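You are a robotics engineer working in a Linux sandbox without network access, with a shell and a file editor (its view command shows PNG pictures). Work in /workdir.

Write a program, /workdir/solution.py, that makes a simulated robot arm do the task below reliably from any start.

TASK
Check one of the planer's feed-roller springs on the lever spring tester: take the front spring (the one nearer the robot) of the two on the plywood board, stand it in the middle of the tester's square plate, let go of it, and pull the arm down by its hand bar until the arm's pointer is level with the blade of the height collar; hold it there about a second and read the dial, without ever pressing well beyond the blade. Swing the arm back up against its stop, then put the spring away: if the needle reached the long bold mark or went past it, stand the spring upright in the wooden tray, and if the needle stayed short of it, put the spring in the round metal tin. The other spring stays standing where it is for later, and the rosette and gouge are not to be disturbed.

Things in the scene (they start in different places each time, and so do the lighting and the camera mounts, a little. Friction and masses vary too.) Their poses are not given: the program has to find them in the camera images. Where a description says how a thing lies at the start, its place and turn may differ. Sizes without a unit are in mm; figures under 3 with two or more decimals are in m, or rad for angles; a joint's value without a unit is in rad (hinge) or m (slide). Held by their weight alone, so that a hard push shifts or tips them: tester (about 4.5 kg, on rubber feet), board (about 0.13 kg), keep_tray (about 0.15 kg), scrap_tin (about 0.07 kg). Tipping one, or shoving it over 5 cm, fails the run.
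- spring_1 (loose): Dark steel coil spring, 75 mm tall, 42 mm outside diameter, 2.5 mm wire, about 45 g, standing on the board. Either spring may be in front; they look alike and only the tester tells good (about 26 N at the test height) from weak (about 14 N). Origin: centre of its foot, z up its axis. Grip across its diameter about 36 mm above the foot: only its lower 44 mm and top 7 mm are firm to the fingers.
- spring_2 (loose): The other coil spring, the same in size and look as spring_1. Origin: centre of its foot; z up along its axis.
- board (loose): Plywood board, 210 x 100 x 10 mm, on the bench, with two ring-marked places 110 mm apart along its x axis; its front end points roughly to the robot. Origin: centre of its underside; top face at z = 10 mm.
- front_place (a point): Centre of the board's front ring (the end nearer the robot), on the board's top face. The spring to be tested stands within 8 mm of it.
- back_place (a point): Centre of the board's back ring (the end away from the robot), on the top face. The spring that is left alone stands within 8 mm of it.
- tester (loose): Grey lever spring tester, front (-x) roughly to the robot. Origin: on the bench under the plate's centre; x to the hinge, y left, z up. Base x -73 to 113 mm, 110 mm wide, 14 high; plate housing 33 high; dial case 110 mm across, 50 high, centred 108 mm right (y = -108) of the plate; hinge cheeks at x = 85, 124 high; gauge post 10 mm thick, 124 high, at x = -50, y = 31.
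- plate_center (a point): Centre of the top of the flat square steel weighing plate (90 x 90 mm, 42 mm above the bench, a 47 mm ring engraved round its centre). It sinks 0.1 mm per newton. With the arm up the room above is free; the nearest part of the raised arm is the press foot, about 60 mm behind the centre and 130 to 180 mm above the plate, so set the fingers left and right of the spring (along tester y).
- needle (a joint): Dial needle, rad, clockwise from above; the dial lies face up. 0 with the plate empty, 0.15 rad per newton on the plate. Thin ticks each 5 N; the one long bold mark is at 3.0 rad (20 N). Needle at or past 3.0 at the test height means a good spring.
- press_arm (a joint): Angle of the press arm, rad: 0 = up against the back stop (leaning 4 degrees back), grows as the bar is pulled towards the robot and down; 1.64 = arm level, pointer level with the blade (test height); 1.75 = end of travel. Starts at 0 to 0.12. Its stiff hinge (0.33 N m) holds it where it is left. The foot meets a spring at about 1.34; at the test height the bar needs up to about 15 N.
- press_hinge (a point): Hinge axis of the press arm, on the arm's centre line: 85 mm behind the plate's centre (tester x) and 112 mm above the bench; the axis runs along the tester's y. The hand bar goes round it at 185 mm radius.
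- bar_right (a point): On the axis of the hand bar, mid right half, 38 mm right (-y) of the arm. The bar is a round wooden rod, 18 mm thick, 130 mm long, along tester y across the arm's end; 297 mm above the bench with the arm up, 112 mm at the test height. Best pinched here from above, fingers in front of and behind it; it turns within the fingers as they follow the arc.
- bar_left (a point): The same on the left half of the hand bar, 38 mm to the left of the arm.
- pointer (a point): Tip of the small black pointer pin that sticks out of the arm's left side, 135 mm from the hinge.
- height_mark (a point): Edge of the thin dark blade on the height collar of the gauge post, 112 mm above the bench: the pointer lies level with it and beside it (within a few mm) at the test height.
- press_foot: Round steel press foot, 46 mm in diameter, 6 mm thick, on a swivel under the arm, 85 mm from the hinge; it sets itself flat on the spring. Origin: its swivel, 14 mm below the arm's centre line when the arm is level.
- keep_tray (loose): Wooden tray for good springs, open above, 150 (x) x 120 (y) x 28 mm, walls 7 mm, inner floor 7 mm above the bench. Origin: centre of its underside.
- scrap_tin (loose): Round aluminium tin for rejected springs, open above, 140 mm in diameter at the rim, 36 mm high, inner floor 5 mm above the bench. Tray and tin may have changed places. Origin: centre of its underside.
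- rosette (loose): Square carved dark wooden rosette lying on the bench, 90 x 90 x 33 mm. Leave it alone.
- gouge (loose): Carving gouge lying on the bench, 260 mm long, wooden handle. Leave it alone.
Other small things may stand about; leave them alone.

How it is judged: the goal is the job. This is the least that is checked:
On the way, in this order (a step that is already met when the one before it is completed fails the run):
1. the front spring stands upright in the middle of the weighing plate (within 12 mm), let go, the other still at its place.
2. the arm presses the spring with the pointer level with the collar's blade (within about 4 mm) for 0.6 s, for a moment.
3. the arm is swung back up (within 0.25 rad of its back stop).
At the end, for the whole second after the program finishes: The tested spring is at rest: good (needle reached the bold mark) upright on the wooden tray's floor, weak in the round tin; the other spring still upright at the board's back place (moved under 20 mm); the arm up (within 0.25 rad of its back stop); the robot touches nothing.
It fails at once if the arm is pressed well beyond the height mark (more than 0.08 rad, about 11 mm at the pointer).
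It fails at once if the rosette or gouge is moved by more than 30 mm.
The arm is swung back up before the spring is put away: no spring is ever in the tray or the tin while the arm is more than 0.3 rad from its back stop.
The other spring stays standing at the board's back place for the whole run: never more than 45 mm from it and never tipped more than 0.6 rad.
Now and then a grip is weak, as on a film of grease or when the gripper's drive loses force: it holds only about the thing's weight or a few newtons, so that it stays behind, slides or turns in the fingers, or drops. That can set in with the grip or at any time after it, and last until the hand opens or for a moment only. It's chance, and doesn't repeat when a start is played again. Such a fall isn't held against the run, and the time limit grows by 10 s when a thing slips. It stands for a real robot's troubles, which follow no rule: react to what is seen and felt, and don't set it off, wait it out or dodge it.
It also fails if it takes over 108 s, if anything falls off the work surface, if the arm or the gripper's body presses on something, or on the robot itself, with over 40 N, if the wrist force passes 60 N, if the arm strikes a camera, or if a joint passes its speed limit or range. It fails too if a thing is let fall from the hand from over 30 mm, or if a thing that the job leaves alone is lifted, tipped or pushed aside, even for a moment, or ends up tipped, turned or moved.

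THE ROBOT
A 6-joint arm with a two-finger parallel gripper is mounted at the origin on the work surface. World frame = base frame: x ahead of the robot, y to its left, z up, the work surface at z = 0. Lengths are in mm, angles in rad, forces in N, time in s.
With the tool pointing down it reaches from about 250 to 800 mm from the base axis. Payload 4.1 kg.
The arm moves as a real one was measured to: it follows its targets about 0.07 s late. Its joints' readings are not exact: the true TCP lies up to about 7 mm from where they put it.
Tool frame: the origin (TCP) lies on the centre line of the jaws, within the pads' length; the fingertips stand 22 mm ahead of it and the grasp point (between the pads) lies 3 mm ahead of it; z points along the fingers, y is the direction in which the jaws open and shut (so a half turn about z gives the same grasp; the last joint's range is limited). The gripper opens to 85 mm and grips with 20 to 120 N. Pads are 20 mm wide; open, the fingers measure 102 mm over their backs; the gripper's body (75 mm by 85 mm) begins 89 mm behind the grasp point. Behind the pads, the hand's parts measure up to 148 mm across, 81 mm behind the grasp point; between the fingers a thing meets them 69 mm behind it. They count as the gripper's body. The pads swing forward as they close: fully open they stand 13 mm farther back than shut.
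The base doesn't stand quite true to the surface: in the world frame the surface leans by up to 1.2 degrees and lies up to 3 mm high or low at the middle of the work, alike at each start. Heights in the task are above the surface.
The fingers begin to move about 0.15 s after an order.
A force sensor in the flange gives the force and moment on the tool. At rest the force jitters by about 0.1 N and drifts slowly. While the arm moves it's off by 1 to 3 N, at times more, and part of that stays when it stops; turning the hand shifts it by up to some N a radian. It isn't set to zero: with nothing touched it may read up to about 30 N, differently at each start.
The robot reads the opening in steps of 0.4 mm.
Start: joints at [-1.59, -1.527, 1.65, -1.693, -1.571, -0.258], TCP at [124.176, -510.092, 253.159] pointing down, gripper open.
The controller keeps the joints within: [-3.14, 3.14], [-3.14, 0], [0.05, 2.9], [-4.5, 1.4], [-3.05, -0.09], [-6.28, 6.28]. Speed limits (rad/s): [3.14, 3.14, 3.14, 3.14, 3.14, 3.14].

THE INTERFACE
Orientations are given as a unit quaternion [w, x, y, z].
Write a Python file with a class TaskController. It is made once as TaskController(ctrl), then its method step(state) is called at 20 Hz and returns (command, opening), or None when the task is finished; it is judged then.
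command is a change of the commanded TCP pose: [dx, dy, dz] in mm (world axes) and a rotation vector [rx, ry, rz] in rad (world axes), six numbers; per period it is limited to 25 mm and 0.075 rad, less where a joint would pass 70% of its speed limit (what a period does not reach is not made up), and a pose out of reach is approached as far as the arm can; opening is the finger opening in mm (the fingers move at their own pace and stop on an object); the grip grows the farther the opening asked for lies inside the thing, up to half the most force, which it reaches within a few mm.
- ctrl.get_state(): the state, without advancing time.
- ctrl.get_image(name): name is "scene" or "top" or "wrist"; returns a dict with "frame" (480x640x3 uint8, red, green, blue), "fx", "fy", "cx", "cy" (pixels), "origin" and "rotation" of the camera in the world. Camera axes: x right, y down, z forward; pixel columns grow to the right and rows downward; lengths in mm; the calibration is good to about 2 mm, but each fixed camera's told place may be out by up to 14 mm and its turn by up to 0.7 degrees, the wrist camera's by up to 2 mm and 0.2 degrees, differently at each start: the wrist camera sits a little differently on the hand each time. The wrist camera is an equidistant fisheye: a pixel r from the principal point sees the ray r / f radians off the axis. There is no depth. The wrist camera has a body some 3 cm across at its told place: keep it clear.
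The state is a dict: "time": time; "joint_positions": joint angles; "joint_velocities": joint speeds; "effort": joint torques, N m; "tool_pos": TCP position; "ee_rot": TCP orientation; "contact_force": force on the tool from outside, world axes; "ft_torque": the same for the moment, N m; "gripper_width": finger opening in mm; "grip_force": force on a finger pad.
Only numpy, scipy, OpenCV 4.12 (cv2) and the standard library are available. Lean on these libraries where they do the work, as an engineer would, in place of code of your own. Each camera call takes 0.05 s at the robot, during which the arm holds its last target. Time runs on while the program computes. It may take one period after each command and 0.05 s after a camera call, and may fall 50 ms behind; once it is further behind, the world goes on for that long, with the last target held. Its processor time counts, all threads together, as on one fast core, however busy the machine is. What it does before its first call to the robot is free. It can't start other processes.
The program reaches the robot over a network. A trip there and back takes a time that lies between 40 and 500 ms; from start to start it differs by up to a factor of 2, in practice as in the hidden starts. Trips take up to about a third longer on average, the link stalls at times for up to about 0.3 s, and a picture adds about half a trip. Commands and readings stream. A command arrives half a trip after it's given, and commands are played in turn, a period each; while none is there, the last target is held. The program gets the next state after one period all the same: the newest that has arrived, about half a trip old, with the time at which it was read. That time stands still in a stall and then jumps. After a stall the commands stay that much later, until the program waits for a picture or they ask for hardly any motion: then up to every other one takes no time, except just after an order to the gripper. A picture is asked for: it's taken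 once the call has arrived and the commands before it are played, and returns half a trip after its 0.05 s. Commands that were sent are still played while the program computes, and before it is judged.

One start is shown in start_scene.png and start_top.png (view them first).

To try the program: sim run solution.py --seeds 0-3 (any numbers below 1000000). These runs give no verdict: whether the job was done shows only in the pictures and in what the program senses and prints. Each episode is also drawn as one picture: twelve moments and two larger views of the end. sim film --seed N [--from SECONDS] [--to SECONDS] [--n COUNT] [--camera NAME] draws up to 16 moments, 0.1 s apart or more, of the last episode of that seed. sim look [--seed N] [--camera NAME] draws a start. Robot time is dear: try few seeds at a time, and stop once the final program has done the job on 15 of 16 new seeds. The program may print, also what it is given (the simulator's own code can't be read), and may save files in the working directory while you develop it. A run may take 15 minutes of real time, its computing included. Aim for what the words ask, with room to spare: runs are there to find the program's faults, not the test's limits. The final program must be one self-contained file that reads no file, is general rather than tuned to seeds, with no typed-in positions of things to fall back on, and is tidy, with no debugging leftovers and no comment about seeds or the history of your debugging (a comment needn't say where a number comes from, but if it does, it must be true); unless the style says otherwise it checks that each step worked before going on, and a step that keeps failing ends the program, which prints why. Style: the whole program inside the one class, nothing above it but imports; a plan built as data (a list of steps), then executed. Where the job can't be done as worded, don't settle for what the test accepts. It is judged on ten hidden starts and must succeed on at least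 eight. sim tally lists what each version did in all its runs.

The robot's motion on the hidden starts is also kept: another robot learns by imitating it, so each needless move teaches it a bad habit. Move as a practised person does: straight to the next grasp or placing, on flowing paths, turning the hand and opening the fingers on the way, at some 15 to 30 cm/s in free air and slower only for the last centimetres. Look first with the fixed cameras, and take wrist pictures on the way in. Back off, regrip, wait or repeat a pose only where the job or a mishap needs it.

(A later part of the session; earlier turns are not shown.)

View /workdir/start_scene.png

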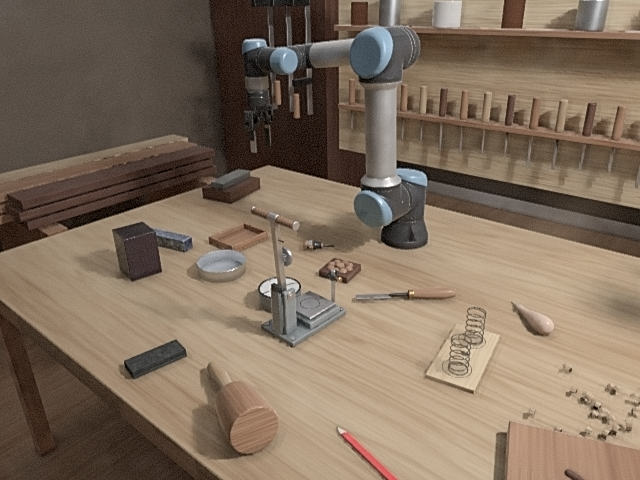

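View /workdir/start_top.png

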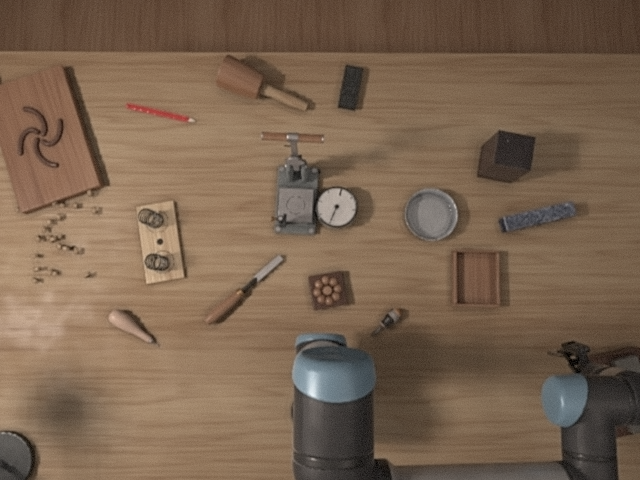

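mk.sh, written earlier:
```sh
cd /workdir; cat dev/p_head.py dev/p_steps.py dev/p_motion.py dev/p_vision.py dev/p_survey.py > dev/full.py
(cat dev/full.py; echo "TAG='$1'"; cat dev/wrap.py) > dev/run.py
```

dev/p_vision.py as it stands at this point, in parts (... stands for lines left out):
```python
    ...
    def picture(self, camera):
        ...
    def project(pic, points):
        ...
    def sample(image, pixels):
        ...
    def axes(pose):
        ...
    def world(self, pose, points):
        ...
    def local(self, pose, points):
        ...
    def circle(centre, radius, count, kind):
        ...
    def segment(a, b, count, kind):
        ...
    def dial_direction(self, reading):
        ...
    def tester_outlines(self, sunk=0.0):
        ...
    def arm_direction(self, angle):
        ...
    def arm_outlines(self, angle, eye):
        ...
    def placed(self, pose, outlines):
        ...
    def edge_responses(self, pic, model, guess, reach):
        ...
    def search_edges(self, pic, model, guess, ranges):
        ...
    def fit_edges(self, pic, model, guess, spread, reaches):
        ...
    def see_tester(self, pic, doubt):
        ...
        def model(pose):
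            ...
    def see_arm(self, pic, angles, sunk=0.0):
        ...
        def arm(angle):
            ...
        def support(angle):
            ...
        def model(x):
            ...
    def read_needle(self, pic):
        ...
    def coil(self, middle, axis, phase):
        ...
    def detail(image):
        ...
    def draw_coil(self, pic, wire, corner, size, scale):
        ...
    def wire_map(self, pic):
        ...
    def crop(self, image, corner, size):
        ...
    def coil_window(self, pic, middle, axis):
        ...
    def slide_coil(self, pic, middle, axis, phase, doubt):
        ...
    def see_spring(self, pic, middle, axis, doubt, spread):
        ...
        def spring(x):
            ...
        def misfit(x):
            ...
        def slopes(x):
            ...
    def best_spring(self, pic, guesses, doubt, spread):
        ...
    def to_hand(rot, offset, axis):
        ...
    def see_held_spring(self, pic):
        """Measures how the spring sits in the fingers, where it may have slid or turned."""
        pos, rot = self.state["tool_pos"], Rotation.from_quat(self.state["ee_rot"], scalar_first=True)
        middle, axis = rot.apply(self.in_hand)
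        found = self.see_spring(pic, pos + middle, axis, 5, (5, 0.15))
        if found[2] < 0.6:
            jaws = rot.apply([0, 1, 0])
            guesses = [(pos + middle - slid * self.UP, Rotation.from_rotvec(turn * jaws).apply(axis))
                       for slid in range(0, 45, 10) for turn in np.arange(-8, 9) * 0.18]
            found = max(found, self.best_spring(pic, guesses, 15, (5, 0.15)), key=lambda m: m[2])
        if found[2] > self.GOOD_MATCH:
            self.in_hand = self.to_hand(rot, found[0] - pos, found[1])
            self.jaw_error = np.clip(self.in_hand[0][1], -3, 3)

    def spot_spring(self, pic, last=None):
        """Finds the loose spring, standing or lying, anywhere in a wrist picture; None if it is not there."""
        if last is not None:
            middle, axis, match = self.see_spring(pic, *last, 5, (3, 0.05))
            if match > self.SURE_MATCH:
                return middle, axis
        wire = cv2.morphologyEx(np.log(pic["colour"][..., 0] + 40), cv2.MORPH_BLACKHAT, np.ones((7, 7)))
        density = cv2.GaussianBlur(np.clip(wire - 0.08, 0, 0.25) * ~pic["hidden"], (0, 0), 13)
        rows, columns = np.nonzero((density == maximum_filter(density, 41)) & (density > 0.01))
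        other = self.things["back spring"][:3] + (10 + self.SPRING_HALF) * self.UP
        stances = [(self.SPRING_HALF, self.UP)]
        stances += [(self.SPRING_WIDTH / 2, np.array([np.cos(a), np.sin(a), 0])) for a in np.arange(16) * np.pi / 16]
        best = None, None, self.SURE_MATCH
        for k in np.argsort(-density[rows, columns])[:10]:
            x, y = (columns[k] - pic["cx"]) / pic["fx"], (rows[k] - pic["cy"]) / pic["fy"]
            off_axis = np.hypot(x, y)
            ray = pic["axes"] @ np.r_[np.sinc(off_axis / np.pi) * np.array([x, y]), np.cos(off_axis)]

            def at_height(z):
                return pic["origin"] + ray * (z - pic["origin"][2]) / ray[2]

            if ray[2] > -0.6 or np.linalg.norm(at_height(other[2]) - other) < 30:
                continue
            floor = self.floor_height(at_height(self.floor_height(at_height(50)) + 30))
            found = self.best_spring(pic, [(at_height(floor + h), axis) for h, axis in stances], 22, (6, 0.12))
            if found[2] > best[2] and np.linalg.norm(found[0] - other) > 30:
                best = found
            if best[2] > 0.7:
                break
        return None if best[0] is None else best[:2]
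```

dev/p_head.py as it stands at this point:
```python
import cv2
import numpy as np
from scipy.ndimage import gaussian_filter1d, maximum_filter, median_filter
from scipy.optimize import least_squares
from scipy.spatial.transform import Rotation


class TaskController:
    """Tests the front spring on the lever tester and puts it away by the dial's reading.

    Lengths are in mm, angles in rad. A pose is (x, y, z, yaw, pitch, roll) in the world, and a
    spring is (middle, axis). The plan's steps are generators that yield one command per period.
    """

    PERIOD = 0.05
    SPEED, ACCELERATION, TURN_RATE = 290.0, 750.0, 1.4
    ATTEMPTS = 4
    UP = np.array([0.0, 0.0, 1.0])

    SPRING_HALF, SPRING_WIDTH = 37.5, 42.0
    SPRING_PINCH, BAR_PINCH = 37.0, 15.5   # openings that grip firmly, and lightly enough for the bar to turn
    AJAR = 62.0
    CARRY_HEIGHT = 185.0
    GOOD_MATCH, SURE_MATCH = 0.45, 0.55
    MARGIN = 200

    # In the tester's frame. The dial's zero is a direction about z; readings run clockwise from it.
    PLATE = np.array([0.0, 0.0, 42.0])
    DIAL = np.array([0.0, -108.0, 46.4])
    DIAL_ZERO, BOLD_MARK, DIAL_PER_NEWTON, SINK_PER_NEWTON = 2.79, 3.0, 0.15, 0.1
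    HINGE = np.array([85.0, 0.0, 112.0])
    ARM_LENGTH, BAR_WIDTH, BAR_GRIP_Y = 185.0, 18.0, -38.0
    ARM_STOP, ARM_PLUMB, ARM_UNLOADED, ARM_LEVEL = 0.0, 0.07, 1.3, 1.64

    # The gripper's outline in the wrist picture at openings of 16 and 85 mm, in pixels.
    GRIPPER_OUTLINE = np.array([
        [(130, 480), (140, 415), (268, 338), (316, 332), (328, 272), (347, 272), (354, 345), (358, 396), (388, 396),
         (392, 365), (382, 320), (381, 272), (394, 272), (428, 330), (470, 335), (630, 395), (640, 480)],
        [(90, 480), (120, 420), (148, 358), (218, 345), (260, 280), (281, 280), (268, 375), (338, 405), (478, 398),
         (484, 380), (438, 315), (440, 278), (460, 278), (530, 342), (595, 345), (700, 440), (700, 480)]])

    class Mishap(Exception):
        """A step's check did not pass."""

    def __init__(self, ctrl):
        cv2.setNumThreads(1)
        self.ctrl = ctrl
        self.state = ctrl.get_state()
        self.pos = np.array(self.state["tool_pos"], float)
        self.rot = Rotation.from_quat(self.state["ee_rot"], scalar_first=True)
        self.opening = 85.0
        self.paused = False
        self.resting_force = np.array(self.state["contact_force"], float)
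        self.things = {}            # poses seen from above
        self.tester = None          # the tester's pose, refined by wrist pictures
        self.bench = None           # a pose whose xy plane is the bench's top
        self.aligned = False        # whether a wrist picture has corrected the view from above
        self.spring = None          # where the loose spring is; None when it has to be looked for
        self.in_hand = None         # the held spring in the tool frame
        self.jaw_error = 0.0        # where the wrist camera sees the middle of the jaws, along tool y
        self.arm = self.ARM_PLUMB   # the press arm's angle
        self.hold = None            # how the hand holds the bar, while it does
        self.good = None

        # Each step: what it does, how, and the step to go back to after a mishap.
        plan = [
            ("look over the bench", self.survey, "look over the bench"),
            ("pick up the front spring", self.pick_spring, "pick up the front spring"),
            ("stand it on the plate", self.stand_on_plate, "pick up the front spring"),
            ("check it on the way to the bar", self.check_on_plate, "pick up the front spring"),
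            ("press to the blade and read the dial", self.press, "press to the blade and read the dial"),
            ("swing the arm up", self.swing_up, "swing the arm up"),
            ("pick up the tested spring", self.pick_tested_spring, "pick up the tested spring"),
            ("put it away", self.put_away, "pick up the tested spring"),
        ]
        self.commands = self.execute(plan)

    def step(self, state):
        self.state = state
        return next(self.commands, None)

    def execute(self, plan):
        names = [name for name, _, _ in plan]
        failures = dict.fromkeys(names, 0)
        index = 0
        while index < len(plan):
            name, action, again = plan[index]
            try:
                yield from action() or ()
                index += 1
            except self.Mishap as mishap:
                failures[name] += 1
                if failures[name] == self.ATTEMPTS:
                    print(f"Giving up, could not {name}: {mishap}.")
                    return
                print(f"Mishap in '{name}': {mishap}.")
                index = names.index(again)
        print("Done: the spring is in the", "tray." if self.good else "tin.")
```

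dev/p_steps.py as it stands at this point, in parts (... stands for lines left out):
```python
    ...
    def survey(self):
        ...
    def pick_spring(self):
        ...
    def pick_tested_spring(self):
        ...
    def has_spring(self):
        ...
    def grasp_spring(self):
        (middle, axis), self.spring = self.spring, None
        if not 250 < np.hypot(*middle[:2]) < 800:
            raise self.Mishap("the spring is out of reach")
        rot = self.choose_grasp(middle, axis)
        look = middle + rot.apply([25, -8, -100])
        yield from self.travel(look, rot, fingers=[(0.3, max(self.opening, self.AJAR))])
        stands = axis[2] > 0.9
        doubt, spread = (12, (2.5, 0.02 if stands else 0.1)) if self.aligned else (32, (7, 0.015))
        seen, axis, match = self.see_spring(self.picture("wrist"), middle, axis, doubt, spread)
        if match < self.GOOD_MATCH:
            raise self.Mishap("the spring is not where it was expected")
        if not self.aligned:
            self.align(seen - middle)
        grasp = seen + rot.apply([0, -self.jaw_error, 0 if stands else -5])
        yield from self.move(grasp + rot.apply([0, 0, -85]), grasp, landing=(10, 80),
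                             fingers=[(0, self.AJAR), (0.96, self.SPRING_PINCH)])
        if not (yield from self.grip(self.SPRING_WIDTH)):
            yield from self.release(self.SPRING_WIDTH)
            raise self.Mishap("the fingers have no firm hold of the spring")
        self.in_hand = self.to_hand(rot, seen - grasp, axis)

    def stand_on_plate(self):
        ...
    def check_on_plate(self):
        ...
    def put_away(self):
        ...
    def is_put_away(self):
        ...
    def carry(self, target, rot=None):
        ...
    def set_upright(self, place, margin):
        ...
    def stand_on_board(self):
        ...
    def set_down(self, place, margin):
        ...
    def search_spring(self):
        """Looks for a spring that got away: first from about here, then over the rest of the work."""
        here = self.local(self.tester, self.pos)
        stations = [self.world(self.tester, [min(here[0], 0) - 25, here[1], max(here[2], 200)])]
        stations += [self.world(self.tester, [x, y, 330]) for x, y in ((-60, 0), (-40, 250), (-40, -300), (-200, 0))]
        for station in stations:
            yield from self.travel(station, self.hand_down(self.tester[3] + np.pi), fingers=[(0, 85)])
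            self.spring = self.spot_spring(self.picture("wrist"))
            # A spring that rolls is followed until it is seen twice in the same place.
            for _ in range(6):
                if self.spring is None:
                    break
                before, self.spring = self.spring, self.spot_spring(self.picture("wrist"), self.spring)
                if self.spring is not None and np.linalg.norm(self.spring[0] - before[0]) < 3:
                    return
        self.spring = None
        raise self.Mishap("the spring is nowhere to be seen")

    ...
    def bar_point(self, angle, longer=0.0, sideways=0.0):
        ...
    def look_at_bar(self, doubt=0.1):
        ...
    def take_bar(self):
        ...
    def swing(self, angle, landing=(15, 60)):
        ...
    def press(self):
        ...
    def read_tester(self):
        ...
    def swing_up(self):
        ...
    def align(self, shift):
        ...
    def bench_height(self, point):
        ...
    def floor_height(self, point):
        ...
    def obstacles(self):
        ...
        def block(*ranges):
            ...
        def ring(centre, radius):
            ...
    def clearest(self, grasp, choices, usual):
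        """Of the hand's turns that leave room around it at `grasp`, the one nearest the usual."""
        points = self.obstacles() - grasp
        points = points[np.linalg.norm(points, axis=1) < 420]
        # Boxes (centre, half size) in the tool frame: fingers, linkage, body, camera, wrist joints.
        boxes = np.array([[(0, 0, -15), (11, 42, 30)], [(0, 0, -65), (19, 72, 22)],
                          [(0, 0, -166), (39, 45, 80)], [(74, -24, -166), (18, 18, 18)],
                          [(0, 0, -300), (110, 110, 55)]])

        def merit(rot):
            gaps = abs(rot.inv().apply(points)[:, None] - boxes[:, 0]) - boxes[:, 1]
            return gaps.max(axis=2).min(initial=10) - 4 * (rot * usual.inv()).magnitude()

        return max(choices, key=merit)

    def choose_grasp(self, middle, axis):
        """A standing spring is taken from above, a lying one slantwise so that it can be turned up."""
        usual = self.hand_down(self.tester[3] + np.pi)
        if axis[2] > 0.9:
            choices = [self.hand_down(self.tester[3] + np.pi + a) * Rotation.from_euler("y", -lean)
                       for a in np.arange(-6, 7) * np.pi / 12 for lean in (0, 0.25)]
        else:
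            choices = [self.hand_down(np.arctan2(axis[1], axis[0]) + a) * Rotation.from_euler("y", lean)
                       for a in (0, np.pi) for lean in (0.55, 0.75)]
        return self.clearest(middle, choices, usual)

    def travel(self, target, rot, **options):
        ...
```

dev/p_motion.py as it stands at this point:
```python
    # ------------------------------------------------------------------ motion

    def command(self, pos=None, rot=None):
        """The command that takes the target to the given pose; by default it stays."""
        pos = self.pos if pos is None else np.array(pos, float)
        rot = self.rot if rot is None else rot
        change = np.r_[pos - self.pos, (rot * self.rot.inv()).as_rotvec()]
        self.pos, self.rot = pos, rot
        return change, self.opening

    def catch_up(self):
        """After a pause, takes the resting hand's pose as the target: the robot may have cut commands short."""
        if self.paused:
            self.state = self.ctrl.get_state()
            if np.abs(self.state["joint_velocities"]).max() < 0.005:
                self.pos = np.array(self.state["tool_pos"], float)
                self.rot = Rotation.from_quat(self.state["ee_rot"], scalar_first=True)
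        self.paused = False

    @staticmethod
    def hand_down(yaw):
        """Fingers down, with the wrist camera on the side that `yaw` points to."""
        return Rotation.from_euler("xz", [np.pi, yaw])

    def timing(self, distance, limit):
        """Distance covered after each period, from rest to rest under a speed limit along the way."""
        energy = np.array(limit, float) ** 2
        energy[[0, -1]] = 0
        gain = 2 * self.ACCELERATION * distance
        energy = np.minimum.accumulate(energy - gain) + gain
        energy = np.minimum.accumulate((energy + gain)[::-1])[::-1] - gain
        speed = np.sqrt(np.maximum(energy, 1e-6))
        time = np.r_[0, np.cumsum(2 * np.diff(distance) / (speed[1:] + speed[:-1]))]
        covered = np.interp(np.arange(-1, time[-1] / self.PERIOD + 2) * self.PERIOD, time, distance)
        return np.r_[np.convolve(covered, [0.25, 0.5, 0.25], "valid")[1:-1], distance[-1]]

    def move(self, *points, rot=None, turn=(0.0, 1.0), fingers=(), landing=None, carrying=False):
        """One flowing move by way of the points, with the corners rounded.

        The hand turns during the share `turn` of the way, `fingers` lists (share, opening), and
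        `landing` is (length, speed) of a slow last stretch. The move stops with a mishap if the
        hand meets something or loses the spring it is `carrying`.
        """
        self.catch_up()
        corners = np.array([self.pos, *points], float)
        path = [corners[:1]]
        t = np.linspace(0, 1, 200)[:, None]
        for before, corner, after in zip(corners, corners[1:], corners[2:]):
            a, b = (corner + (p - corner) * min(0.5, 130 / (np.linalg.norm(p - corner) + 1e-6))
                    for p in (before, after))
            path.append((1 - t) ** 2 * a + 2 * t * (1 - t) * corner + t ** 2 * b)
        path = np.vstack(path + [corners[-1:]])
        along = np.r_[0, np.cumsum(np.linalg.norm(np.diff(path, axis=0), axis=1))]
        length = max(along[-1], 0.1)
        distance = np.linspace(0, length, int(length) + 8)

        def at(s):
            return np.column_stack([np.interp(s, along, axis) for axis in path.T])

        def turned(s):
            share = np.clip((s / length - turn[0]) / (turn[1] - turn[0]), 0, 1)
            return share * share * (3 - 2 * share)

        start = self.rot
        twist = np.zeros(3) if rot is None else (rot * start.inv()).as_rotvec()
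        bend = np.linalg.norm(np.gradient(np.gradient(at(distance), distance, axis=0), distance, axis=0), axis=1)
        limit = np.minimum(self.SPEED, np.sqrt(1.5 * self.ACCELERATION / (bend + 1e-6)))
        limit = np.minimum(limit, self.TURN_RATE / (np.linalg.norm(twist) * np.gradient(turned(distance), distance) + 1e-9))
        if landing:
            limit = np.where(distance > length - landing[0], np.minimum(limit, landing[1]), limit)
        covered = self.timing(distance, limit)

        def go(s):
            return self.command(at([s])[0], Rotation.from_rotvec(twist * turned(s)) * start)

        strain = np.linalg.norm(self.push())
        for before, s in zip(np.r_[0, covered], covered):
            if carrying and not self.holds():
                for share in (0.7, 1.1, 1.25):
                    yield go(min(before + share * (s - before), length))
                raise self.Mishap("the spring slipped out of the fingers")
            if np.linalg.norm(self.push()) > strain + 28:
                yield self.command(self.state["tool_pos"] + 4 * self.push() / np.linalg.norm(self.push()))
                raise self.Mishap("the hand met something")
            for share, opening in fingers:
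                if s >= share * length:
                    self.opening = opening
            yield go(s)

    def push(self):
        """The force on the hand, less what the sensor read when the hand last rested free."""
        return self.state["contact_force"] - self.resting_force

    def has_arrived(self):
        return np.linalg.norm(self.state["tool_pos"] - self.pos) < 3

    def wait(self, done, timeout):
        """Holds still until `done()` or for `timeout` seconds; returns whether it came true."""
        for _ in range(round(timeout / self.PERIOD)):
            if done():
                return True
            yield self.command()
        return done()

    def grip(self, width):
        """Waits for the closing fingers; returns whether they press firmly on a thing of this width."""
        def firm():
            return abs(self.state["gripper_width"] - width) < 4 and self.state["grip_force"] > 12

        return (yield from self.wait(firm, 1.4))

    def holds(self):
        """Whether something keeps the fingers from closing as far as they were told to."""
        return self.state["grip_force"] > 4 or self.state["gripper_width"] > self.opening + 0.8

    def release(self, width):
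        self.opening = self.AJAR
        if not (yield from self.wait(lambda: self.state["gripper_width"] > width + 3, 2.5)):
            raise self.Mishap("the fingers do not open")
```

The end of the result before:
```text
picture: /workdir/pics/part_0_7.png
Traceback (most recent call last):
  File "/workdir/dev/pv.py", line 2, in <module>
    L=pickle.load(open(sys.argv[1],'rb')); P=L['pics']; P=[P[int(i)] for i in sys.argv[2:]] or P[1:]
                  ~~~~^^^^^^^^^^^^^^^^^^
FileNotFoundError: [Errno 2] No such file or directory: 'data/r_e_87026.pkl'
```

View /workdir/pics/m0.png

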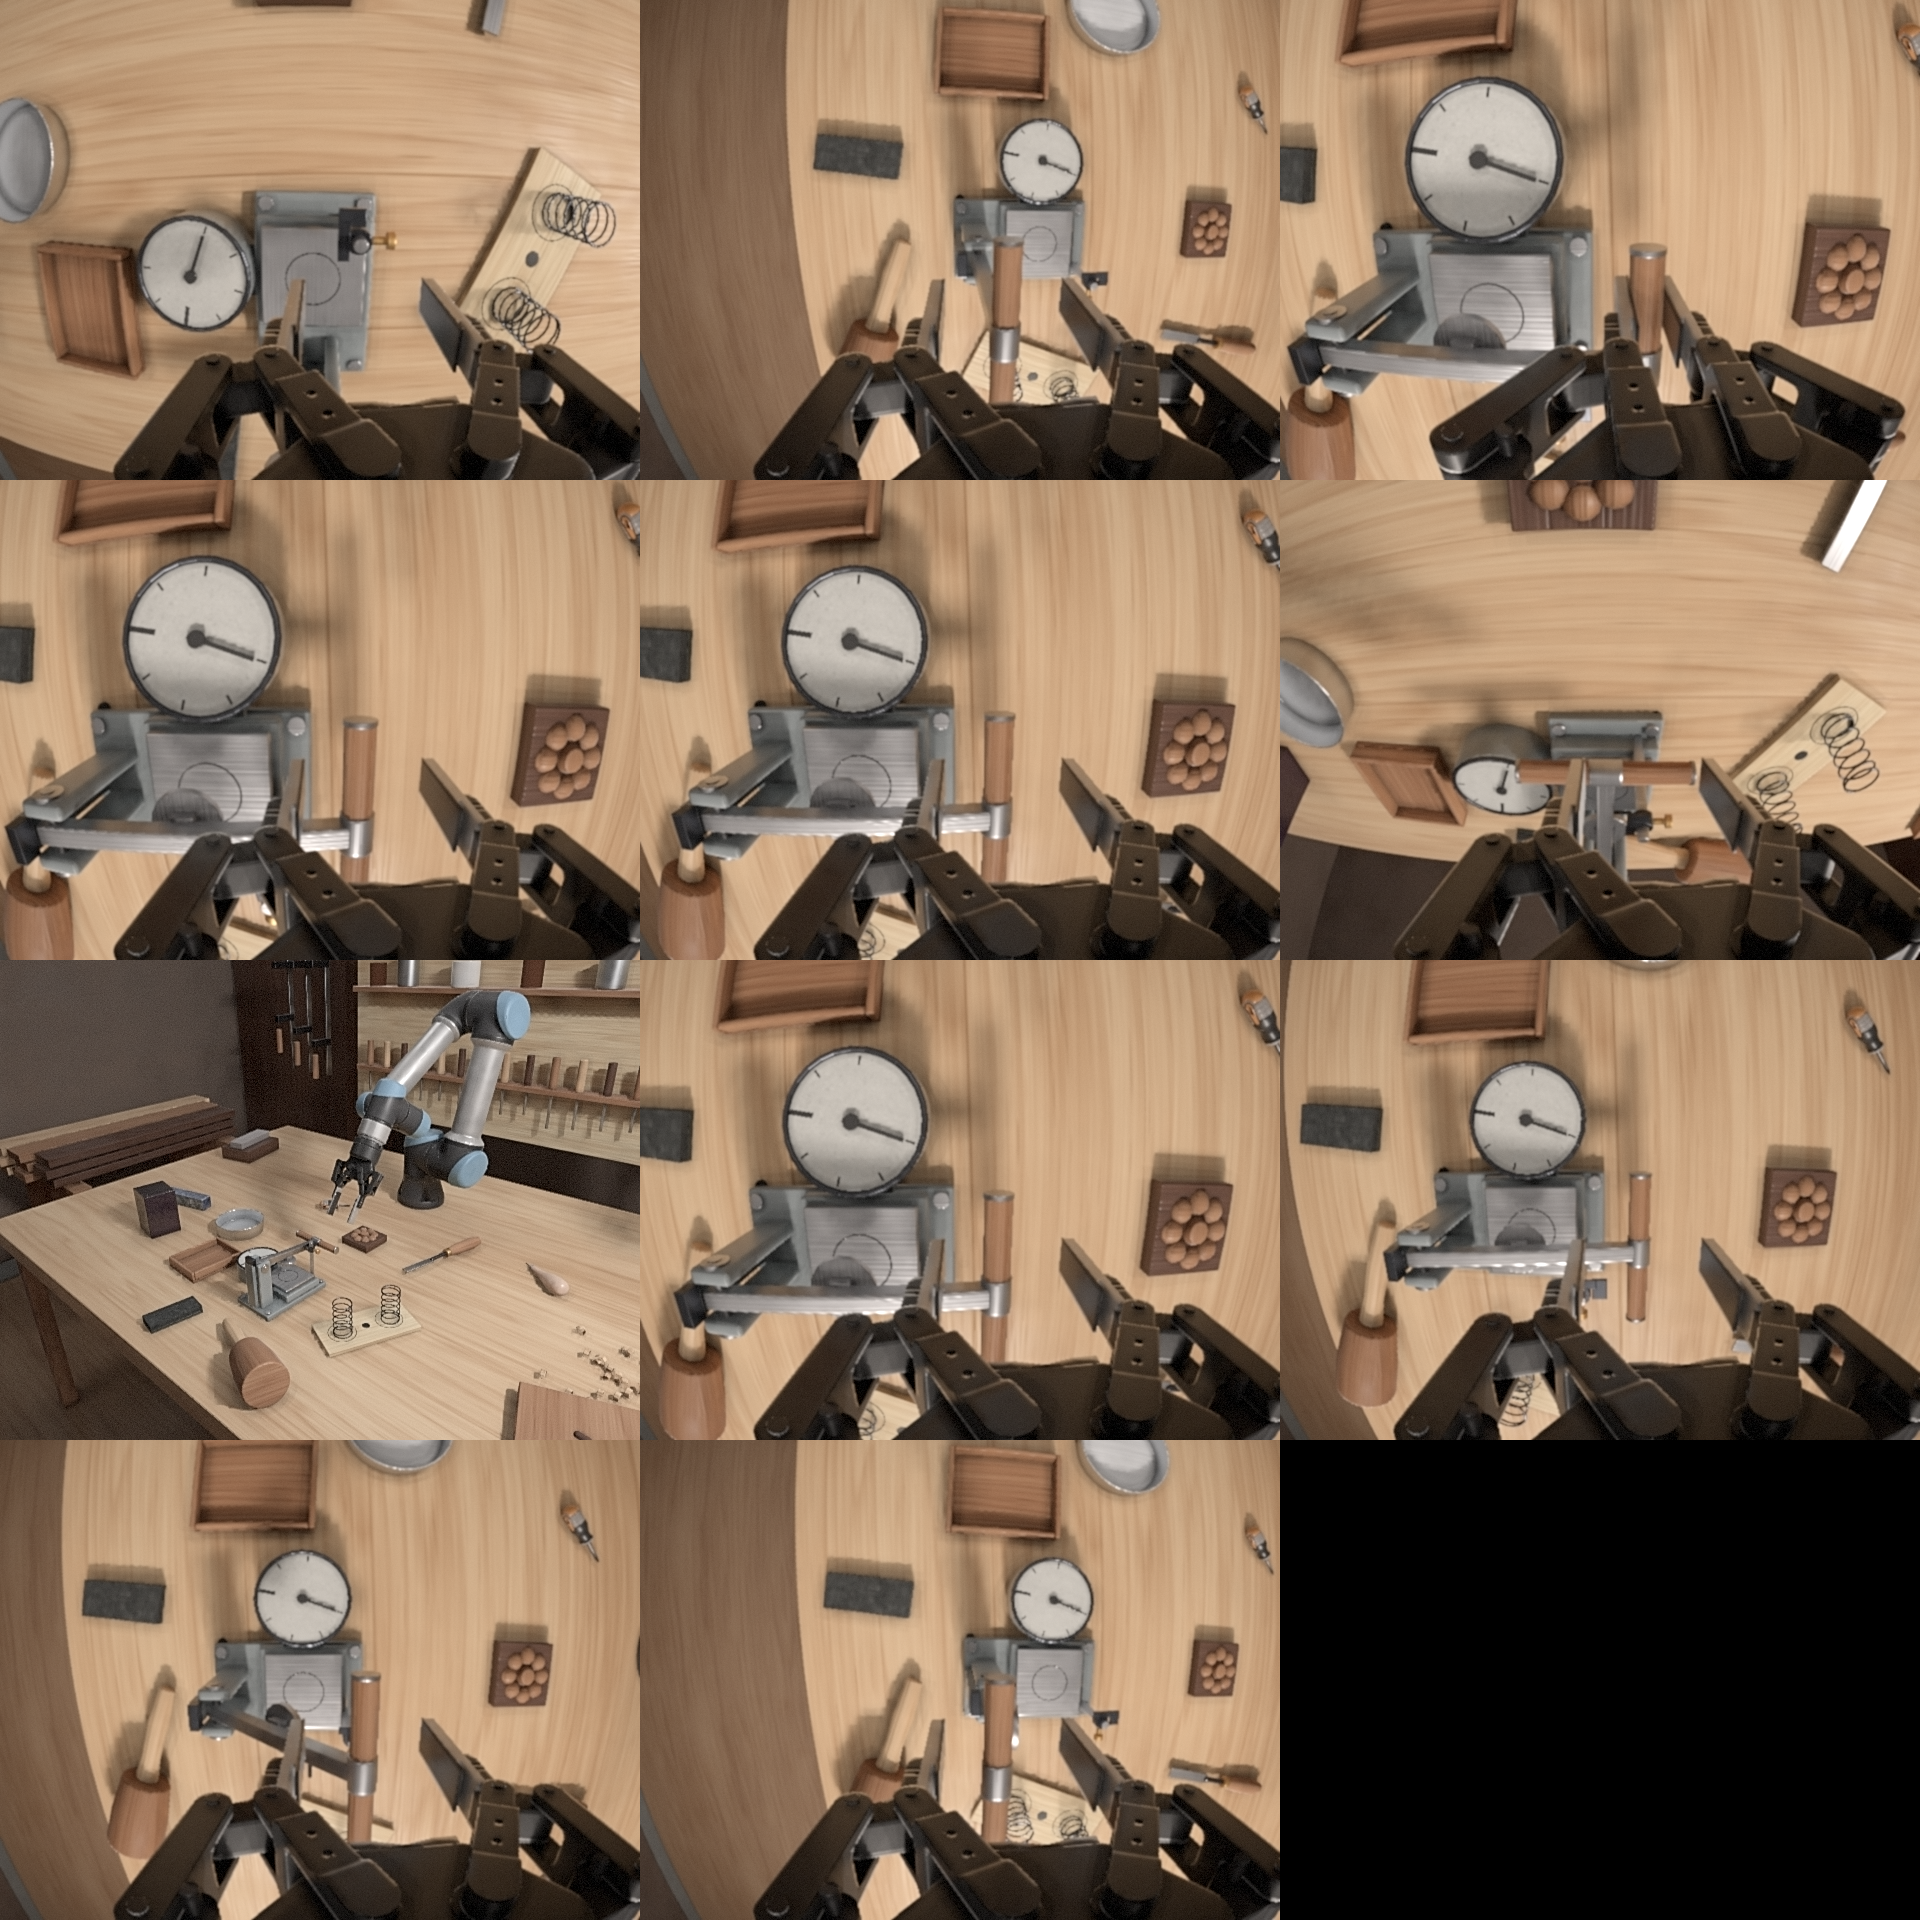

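```bash
cd /workdir; python3 - <<'E'
def rep(s,a,b):
    assert a in s,a
    return s.replace(a,b)
s=open('dev/p_vision.py').read()
s=rep(s,'''        pos, rot = self.state["tool_pos"], Rotation.from_quat(self.state["ee_rot"], scalar_first=True)
''','''        rot = Rotation.from_quat(self.state["ee_rot"], scalar_first=True)
        pos = pic["origin"] - rot.apply(self.CAMERA)
''')
s=rep(s,'''        for k in np.argsort(-density[rows, columns])[:10]:''','''        for k in np.argsort(-density[rows, columns])[:14]:''')
s=rep(s,"if ray[2] > -0.6 or np","if ray[2] > -0.1 or np.linalg.norm(at_height(30) - pic[\"origin\"]) > 560 or np")
open('dev/p_vision.py','w').write(s)
s=open('dev/p_steps.py').read()
s=rep(s,"[(74, -24, -166), (18, 18, 18)]","[self.CAMERA, (18, 18, 18)]")
s=rep(s,'''            choices = [self.hand_down(np.arctan2(axis[1], axis[0]) + a) * Rotation.from_euler("y", lean)
                       for a in (0, np.pi) for lean in (0.55, 0.75)]''','''            choices = [self.hand_down(np.arctan2(foot[1], foot[0])) * Rotation.from_euler("y", lean + np.arcsin(foot[2]))
                       for foot in (axis, -axis) for lean in (0.62, 0.75)]''')
s=rep(s,"grasp, landing=(10, 80),\n                             fingers=[(0, self.AJAR)","grasp, rot=rot, turn=(0, 0.4), landing=(10, 80),\n                             fingers=[(0, self.AJAR)")
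s=rep(s,'''        stations = [self.world(self.tester, [min(here[0], 0) - 25, here[1], max(here[2], 200)])]
        stations += [self.world(self.tester, [x, y, 330]) for x, y in ((-60, 0), (-40, 250), (-40, -300), (-200, 0))]
        for station in stations:
''','''        others = [(x, y, 260) for x, y in ((-40, 130), (-40, -130), (-40, 330), (-40, -350), (-170, 0))]
        stations = [(min(here[0], 0) - 25, here[1], 240), *sorted(others, key=lambda p: np.linalg.norm(p - here))]
        for station in self.world(self.tester, stations):
''')
open('dev/p_steps.py','w').write(s)
s=open('dev/p_motion.py').read()
s=rep(s,"        limit = np.minimum(limit, self.TURN_RATE / (np.linalg.norm(twist) * np.gradient(turned(distance), distance) + 1e-9))\n",
"""        # Tilting the hand asks more of the joints than turning it about the vertical.
        turning = np.linalg.norm(twist * [2, 2, 1]) * np.gradient(turned(distance), distance)
        limit = np.minimum(limit, self.TURN_RATE / (turning + 1e-9))
""")
open('dev/p_motion.py','w').write(s)
s=open('dev/p_head.py').read()
s=rep(s,"    # The gripper's outline","    CAMERA = np.array([73.7, -24.0, -166.4])   # the wrist camera's told place in the tool frame\n    # The gripper's outline")
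open('dev/p_head.py','w').write(s)
s=open('dev/wrap.py').read()
s=rep(s,"if e>.5","if e>5")
open('dev/wrap.py','w').write(s)
E
sh dev/mk.sh f; (cat dev/run.py; echo "WHEN=[(False,14,6),(True,22,6),(False,9,6),(False,9,6),(False,24,6),(False,2,14)]"; cat dev/drop.py) > dev/rund.py; sim run dev/rund.py --seeds 6-6;  sim run dev/rund.py --seeds 9-11
```

```text
seed 6: ran (99.32 s, 56.24 s of it while the program computed)
  peaks (forces smoothed over 0.04 s; joint_speed as a share of its limit): {'wrist_N': 12.93, 'joint_speed': 0.51}
  printed:
    /workdir/data/r_f_87026.pkl
    {'tester': 2.8, 'tin': 1.8, 'tray': 1.9, 'board': 2.3, 'front spring': 2.4, 'back spring': 2.0}
    drop plan (False, 9, 6)
    4.9 spring 1 [446.63 428.32  55.86] [-0.01 -0.01  1.  ] 2.366 0.808
    DROP at [-109.73  414.65  121.82]
    Mishap in 'stand it on the plate': the spring slipped out of the fingers.
       best [469.64 497.21  31.49] [-0.32  0.95  0.02] 0.4158295917942183
       best [247.   508.81  46.74] [-0.89  0.46  0.01] 0.5288092679945404
       best [622.06  -0.42  55.03] [0.52 0.85 0.06] 0.4221342109410431
       best [ 492.62 -217.39   41.88] [-0.98  0.17  0.03] 0.40839258589580885
       best [ 569.91 -215.44   42.31] [ 0. -1.  0.] 0.4515870578505915
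    Mishap in 'pick up the front spring': the spring is nowhere to be seen.
       best [ 520.11 -188.96   25.79] [-0.09  1.    0.  ] 0.4175242617835019
       best [ 480.87 -133.71   48.1 ] [-0.01 -0.    1.  ] 0.49808527721294693
       best [ 493.76 -218.53   40.33] [-0.99  0.16  0.03] 0.40996997697145676
       best [616.46   0.98  51.83] [-0.01  0.01  1.  ] 0.7325255286599976
    48.6 spring 13 [618.29  -0.11  48.72] [-0.02  0.02  1.  ] 4.803 0.71
    48.9 spring 14 [616.26   1.21  48.04] [-0.1   0.1   0.99] 4.642 0.728
    51.0 spring 15 [600.3   -6.82  48.57] [-0.04  0.09  0.99] 4.749 0.253
    Mishap in 'pick up the front spring': the spring is not where it was expected.
       sync d=0.4 v=0.001
       sync d=0.4 v=0.001
       best [ 573.27 -205.32   46.27] [0.03 1.   0.03] 0.438908139530495
       best [ 487.62 -139.64   37.76] [-0.   -0.03  1.  ] 0.5118321450607608
       best [594.75 -17.86  33.22] [-0.18 -0.98  0.05] 0.4548326115649838
       best [ 494.87 -219.78   38.31] [-0.99  0.17  0.02] 0.40817478666168916
       best [243.43 510.81  39.44] [-0.91  0.41  0.01] 0.5080812634243
    Mishap in 'pick up the front spring': the spring is nowhere to be seen.
       best [ 523.24 -190.1    28.53] [-0.21  0.98  0.  ] 0.40623519138645514
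       best [ 487.1  -139.08   38.8 ] [ 0.   -0.01  1.  ] 0.5085391249270024
       best [595.34 -17.74  32.64] [-0.19 -0.98  0.06] 0.45081976203850327
       best [ 495.38 -220.86   37.38] [-0.98  0.19  0.01] 0.40246360791825386
       best [245.52 510.85  43.05] [-0.88  0.47  0.01] 0.5141218829553595
    Giving up, could not pick up the front spring: the spring is nowhere to be seen.
seed 6 drawn, picture: /workdir/pics/film_35_6.png
1 run
seed 9: ran (38.7 s, 2.0 s of it while the program computed)
  peaks (forces smoothed over 0.04 s; joint_speed as a share of its limit): {'wrist_N': 35.41, 'joint_speed': 0.47}
  printed:
    /workdir/data/r_f_68784.pkl
    {'tester': 5.0, 'tin': 1.8, 'tray': 1.7, 'board': 2.4, 'front spring': 3.3, 'back spring': 2.1}
    drop plan (False, 14, 6)
    4.6 spring 1 [450.37 387.94  54.41] [-0. -0.  1.] 2.424 0.834
    DROP at [ 30.97 262.91 183.26]
    Mishap in 'stand it on the plate': the spring slipped out of the fingers.
       best [463.79 253.98  44.52] [-0.  0.  1.] 0.8576328838122311
    9.7 spring 3 [464.17 254.72  42.91] [0.   0.01 1.  ] 2.518 0.868
    11.0 spring 4 [463.32 254.58  44.24] [-0. -0.  1.] 2.58 0.875
    14.2 tester 5 [491.9   70.69   7.08  15.6   -0.64   0.49] (163, 186)
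    14.2 spring 5 [467.32  91.75 192.24] [-0.01 -0.01  1.  ] 2.561 0.832
    in hand [-0.36 -0.19 -0.46  0.01 -0.   -1.  ]
    release: dz to expected -1.7 push 6.8
    18.9 arm 6 [494.07  70.73   8.07  15.52  -1.27   0.78   8.57] (213, 341) (64, 155)
    18.9 spring 6 [491.16  69.26  85.55] [-0.01  0.01  1.  ] 3.301 0.632
    22.7 arm 7 [494.15  69.62   7.38  15.55  -1.16   0.96 165.23] (192, 341) (71, 155)
      hand 1.670 arm 1.652 needle 2.30 [ 0.   -0.67] [ 1.09 -5.11  8.95]
    23.4 arm 8 [494.04  69.14   6.6   15.61  -1.05   0.39 165.34] (199, 341) (80, 155)
      hand 1.657 arm 1.653 needle 2.22 [ 0.   -0.72] [ 2.75 -5.95  4.1 ]
    24.1 arm 9 [493.94  69.     6.76  15.61  -0.96   0.32 164.27] (206, 341) (82, 155)
      hand 1.643 arm 1.643 needle 2.12 [ 0.   -0.79] [ 3.17 -5.88  2.6 ]
    25.1 arm 10 [493.87  68.96   6.76  15.62  -0.92   0.3  164.32] (204, 341) (81, 155)
      hand 1.643 arm 1.643 needle 2.12 [ 0.   -0.79] [ 3.08 -5.78  3.13]
    The dial shows 14.1 N with the arm at 1.643: a weak spring.
    30.2 spring 11 [490.87  69.5   85.35] [-0.  0.  1.] 2.327 0.715
    33.9 spring 12 [ 625.75 -266.91  109.2 ] [-0. -0.  1.] 2.593 0.85
    in hand [-0.7  -0.06  0.29  0.   -0.   -1.  ]
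    release: dz to expected -0.2 push 5.8
    37.3 spring 13 [ 625.71 -267.53   43.41] [-0.  0.  1.] 1.827 0.835
    Done: the spring is in the tin.
seed 10: ran (35.93 s, 1.43 s of it while the program computed)
  peaks (forces smoothed over 0.04 s; joint_speed as a share of its limit): {'wrist_N': 22.84, 'joint_speed': 0.54}
  printed:
    /workdir/data/r_f_90739.pkl
    {'tester': 4.0, 'tin': 1.8, 'tray': 2.4, 'board': 2.0, 'front spring': 2.9, 'back spring': 1.5}
    drop plan (True, 22, 6)
    4.5 spring 1 [419.53 351.16  53.94] [-0.   -0.01  1.  ] 0.405 0.795
    7.9 tester 2 [557.48  32.16   6.13 -13.44  -0.58   0.9 ] (149, 186)
    7.9 spring 2 [542.54  61.39 191.8 ] [-0.  0.  1.] 0.25 0.851
    in hand [ 0.46 -2.12 -0.35  0.    0.   -1.  ]
    release: dz to expected -1.3 push 5.3
    12.2 arm 3 [560.87  34.18   6.23 -13.31  -0.91   0.72   6.92] (217, 341) (86, 155)
    12.2 spring 3 [559.37  31.    89.12] [-0.02  0.01  1.  ] -0.144 0.696
    15.9 arm 4 [560.36  33.39   6.41 -13.53  -0.72   1.1  164.44] (213, 341) (85, 155)
      hand 1.670 arm 1.644 needle 3.88 [ 0.01 -0.05] [-8.01 -4.94 12.88]
    16.8 arm 5 [560.38  33.38   6.42 -13.54  -0.73   1.1  164.46] (213, 341) (85, 155)
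      hand 1.670 arm 1.645 needle 3.88 [ 0.01 -0.05] [-8.32 -4.82 12.87]
    The dial shows 25.9 N with the arm at 1.645: a good spring.
    21.9 spring 6 [556.6   30.79  84.35] [-0.01 -0.    1.  ] 0.346 0.609
    DROP at [  17.84 -161.01  159.95]
    Mishap in 'put it away': the spring slipped out of the fingers.
       best [ 542.71 -206.52   27.76] [-0.    0.01  1.  ] 0.7986114192738629
    27.2 spring 8 [ 543.5  -206.21   26.  ] [-0.    0.01  1.  ] -0.15 0.774
    28.5 spring 9 [ 538.4  -207.84   38.23] [-0.   -0.01  1.  ] 0.222 0.819
    31.5 spring 10 [ 584.11 -347.7   110.34] [ 0. -0.  1.] 0.188 0.864
    in hand [ 0.85 -2.08 -1.59 -0.   -0.   -1.  ]
    release: dz to expected 0.5 push 8.0
    34.5 spring 11 [ 587.38 -347.89   41.69] [ 0. -0.  1.] 0.128 0.692
    Done: the spring is in the tray.
seed 11: ran (34.63 s, 1.7 s of it while the program computed)
  peaks (forces smoothed over 0.04 s; joint_speed as a share of its limit): {'wrist_N': 28.65, 'joint_speed': 0.5}
  printed:
    /workdir/data/r_f_55909.pkl
    {'tester': 5.6, 'tin': 1.9, 'tray': 1.9, 'board': 4.3, 'front spring': 5.2, 'back spring': 5.3}
    drop plan (True, 22, 6)
    4.2 spring 1 [365.74 309.17  53.88] [-0.   -0.01  1.  ] 0.462 0.82
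    7.3 tester 2 [521.98 129.04   6.74   0.64  -0.81   0.96] (155, 186)
    7.3 spring 2 [503.75 157.26 190.96] [-0.01 -0.01  1.  ] 0.587 0.836
    in hand [ 0.01 -0.1   0.42  0.01 -0.01 -1.  ]
    release: dz to expected -0.8 push 4.7
    11.5 arm 3 [520.61 130.45   7.39   0.69  -0.71   1.18  10.58] (224, 341) (90, 155)
    11.5 spring 3 [520.06 128.04  87.07] [-0.01  0.01  1.  ] -0.18 0.719
    15.1 arm 4 [521.22 128.88   6.78   0.58  -0.72   1.   164.72] (201, 341) (76, 155)
      hand 1.670 arm 1.647 needle 4.00 [ 0.06 -1.01] [-3.72 -6.87 14.38]
    16.0 arm 5 [521.22 128.83   6.71   0.59  -0.73   0.94 164.81] (199, 341) (76, 155)
      hand 1.670 arm 1.648 needle 4.00 [ 0.06 -1.01] [-3.44 -6.72 14.44]
    The dial shows 26.7 N with the arm at 1.648: a good spring.
    21.0 spring 6 [521.59 127.2   86.05] [-0.01 -0.    1.  ] 0.687 0.696
    DROP at [ -77.16 -141.89  167.8 ]
    Mishap in 'put it away': the spring slipped out of the fingers.
       best [420.11 -73.37  38.09] [-0.02 -0.01  1.  ] 0.7796573357291028
    26.2 spring 8 [420.14 -73.31  37.82] [-0.03 -0.    1.  ] 0.393 0.796
    27.5 spring 9 [419.29 -73.07  39.05] [-0. -0.  1.] -0.147 0.865
    30.8 spring 10 [ 271.29 -335.06  103.81] [-0.01 -0.01  1.  ] 0.324 0.734
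    in hand [ 0.23 -0.17 -0.89  0.   -0.01 -1.  ]
    release: dz to expected 3.3 push 19.0
    33.2 spring 11 [ 271.45 -336.87   39.93] [ 0.   -0.01  1.  ] -0.239 0.716
    Done: the spring is in the tray.
seed 9 drawn, picture: /workdir/pics/film_38_9.png
seed 10 drawn, picture: /workdir/pics/film_38_10.png
seed 11 drawn, picture: /workdir/pics/film_38_11.png
3 run
```

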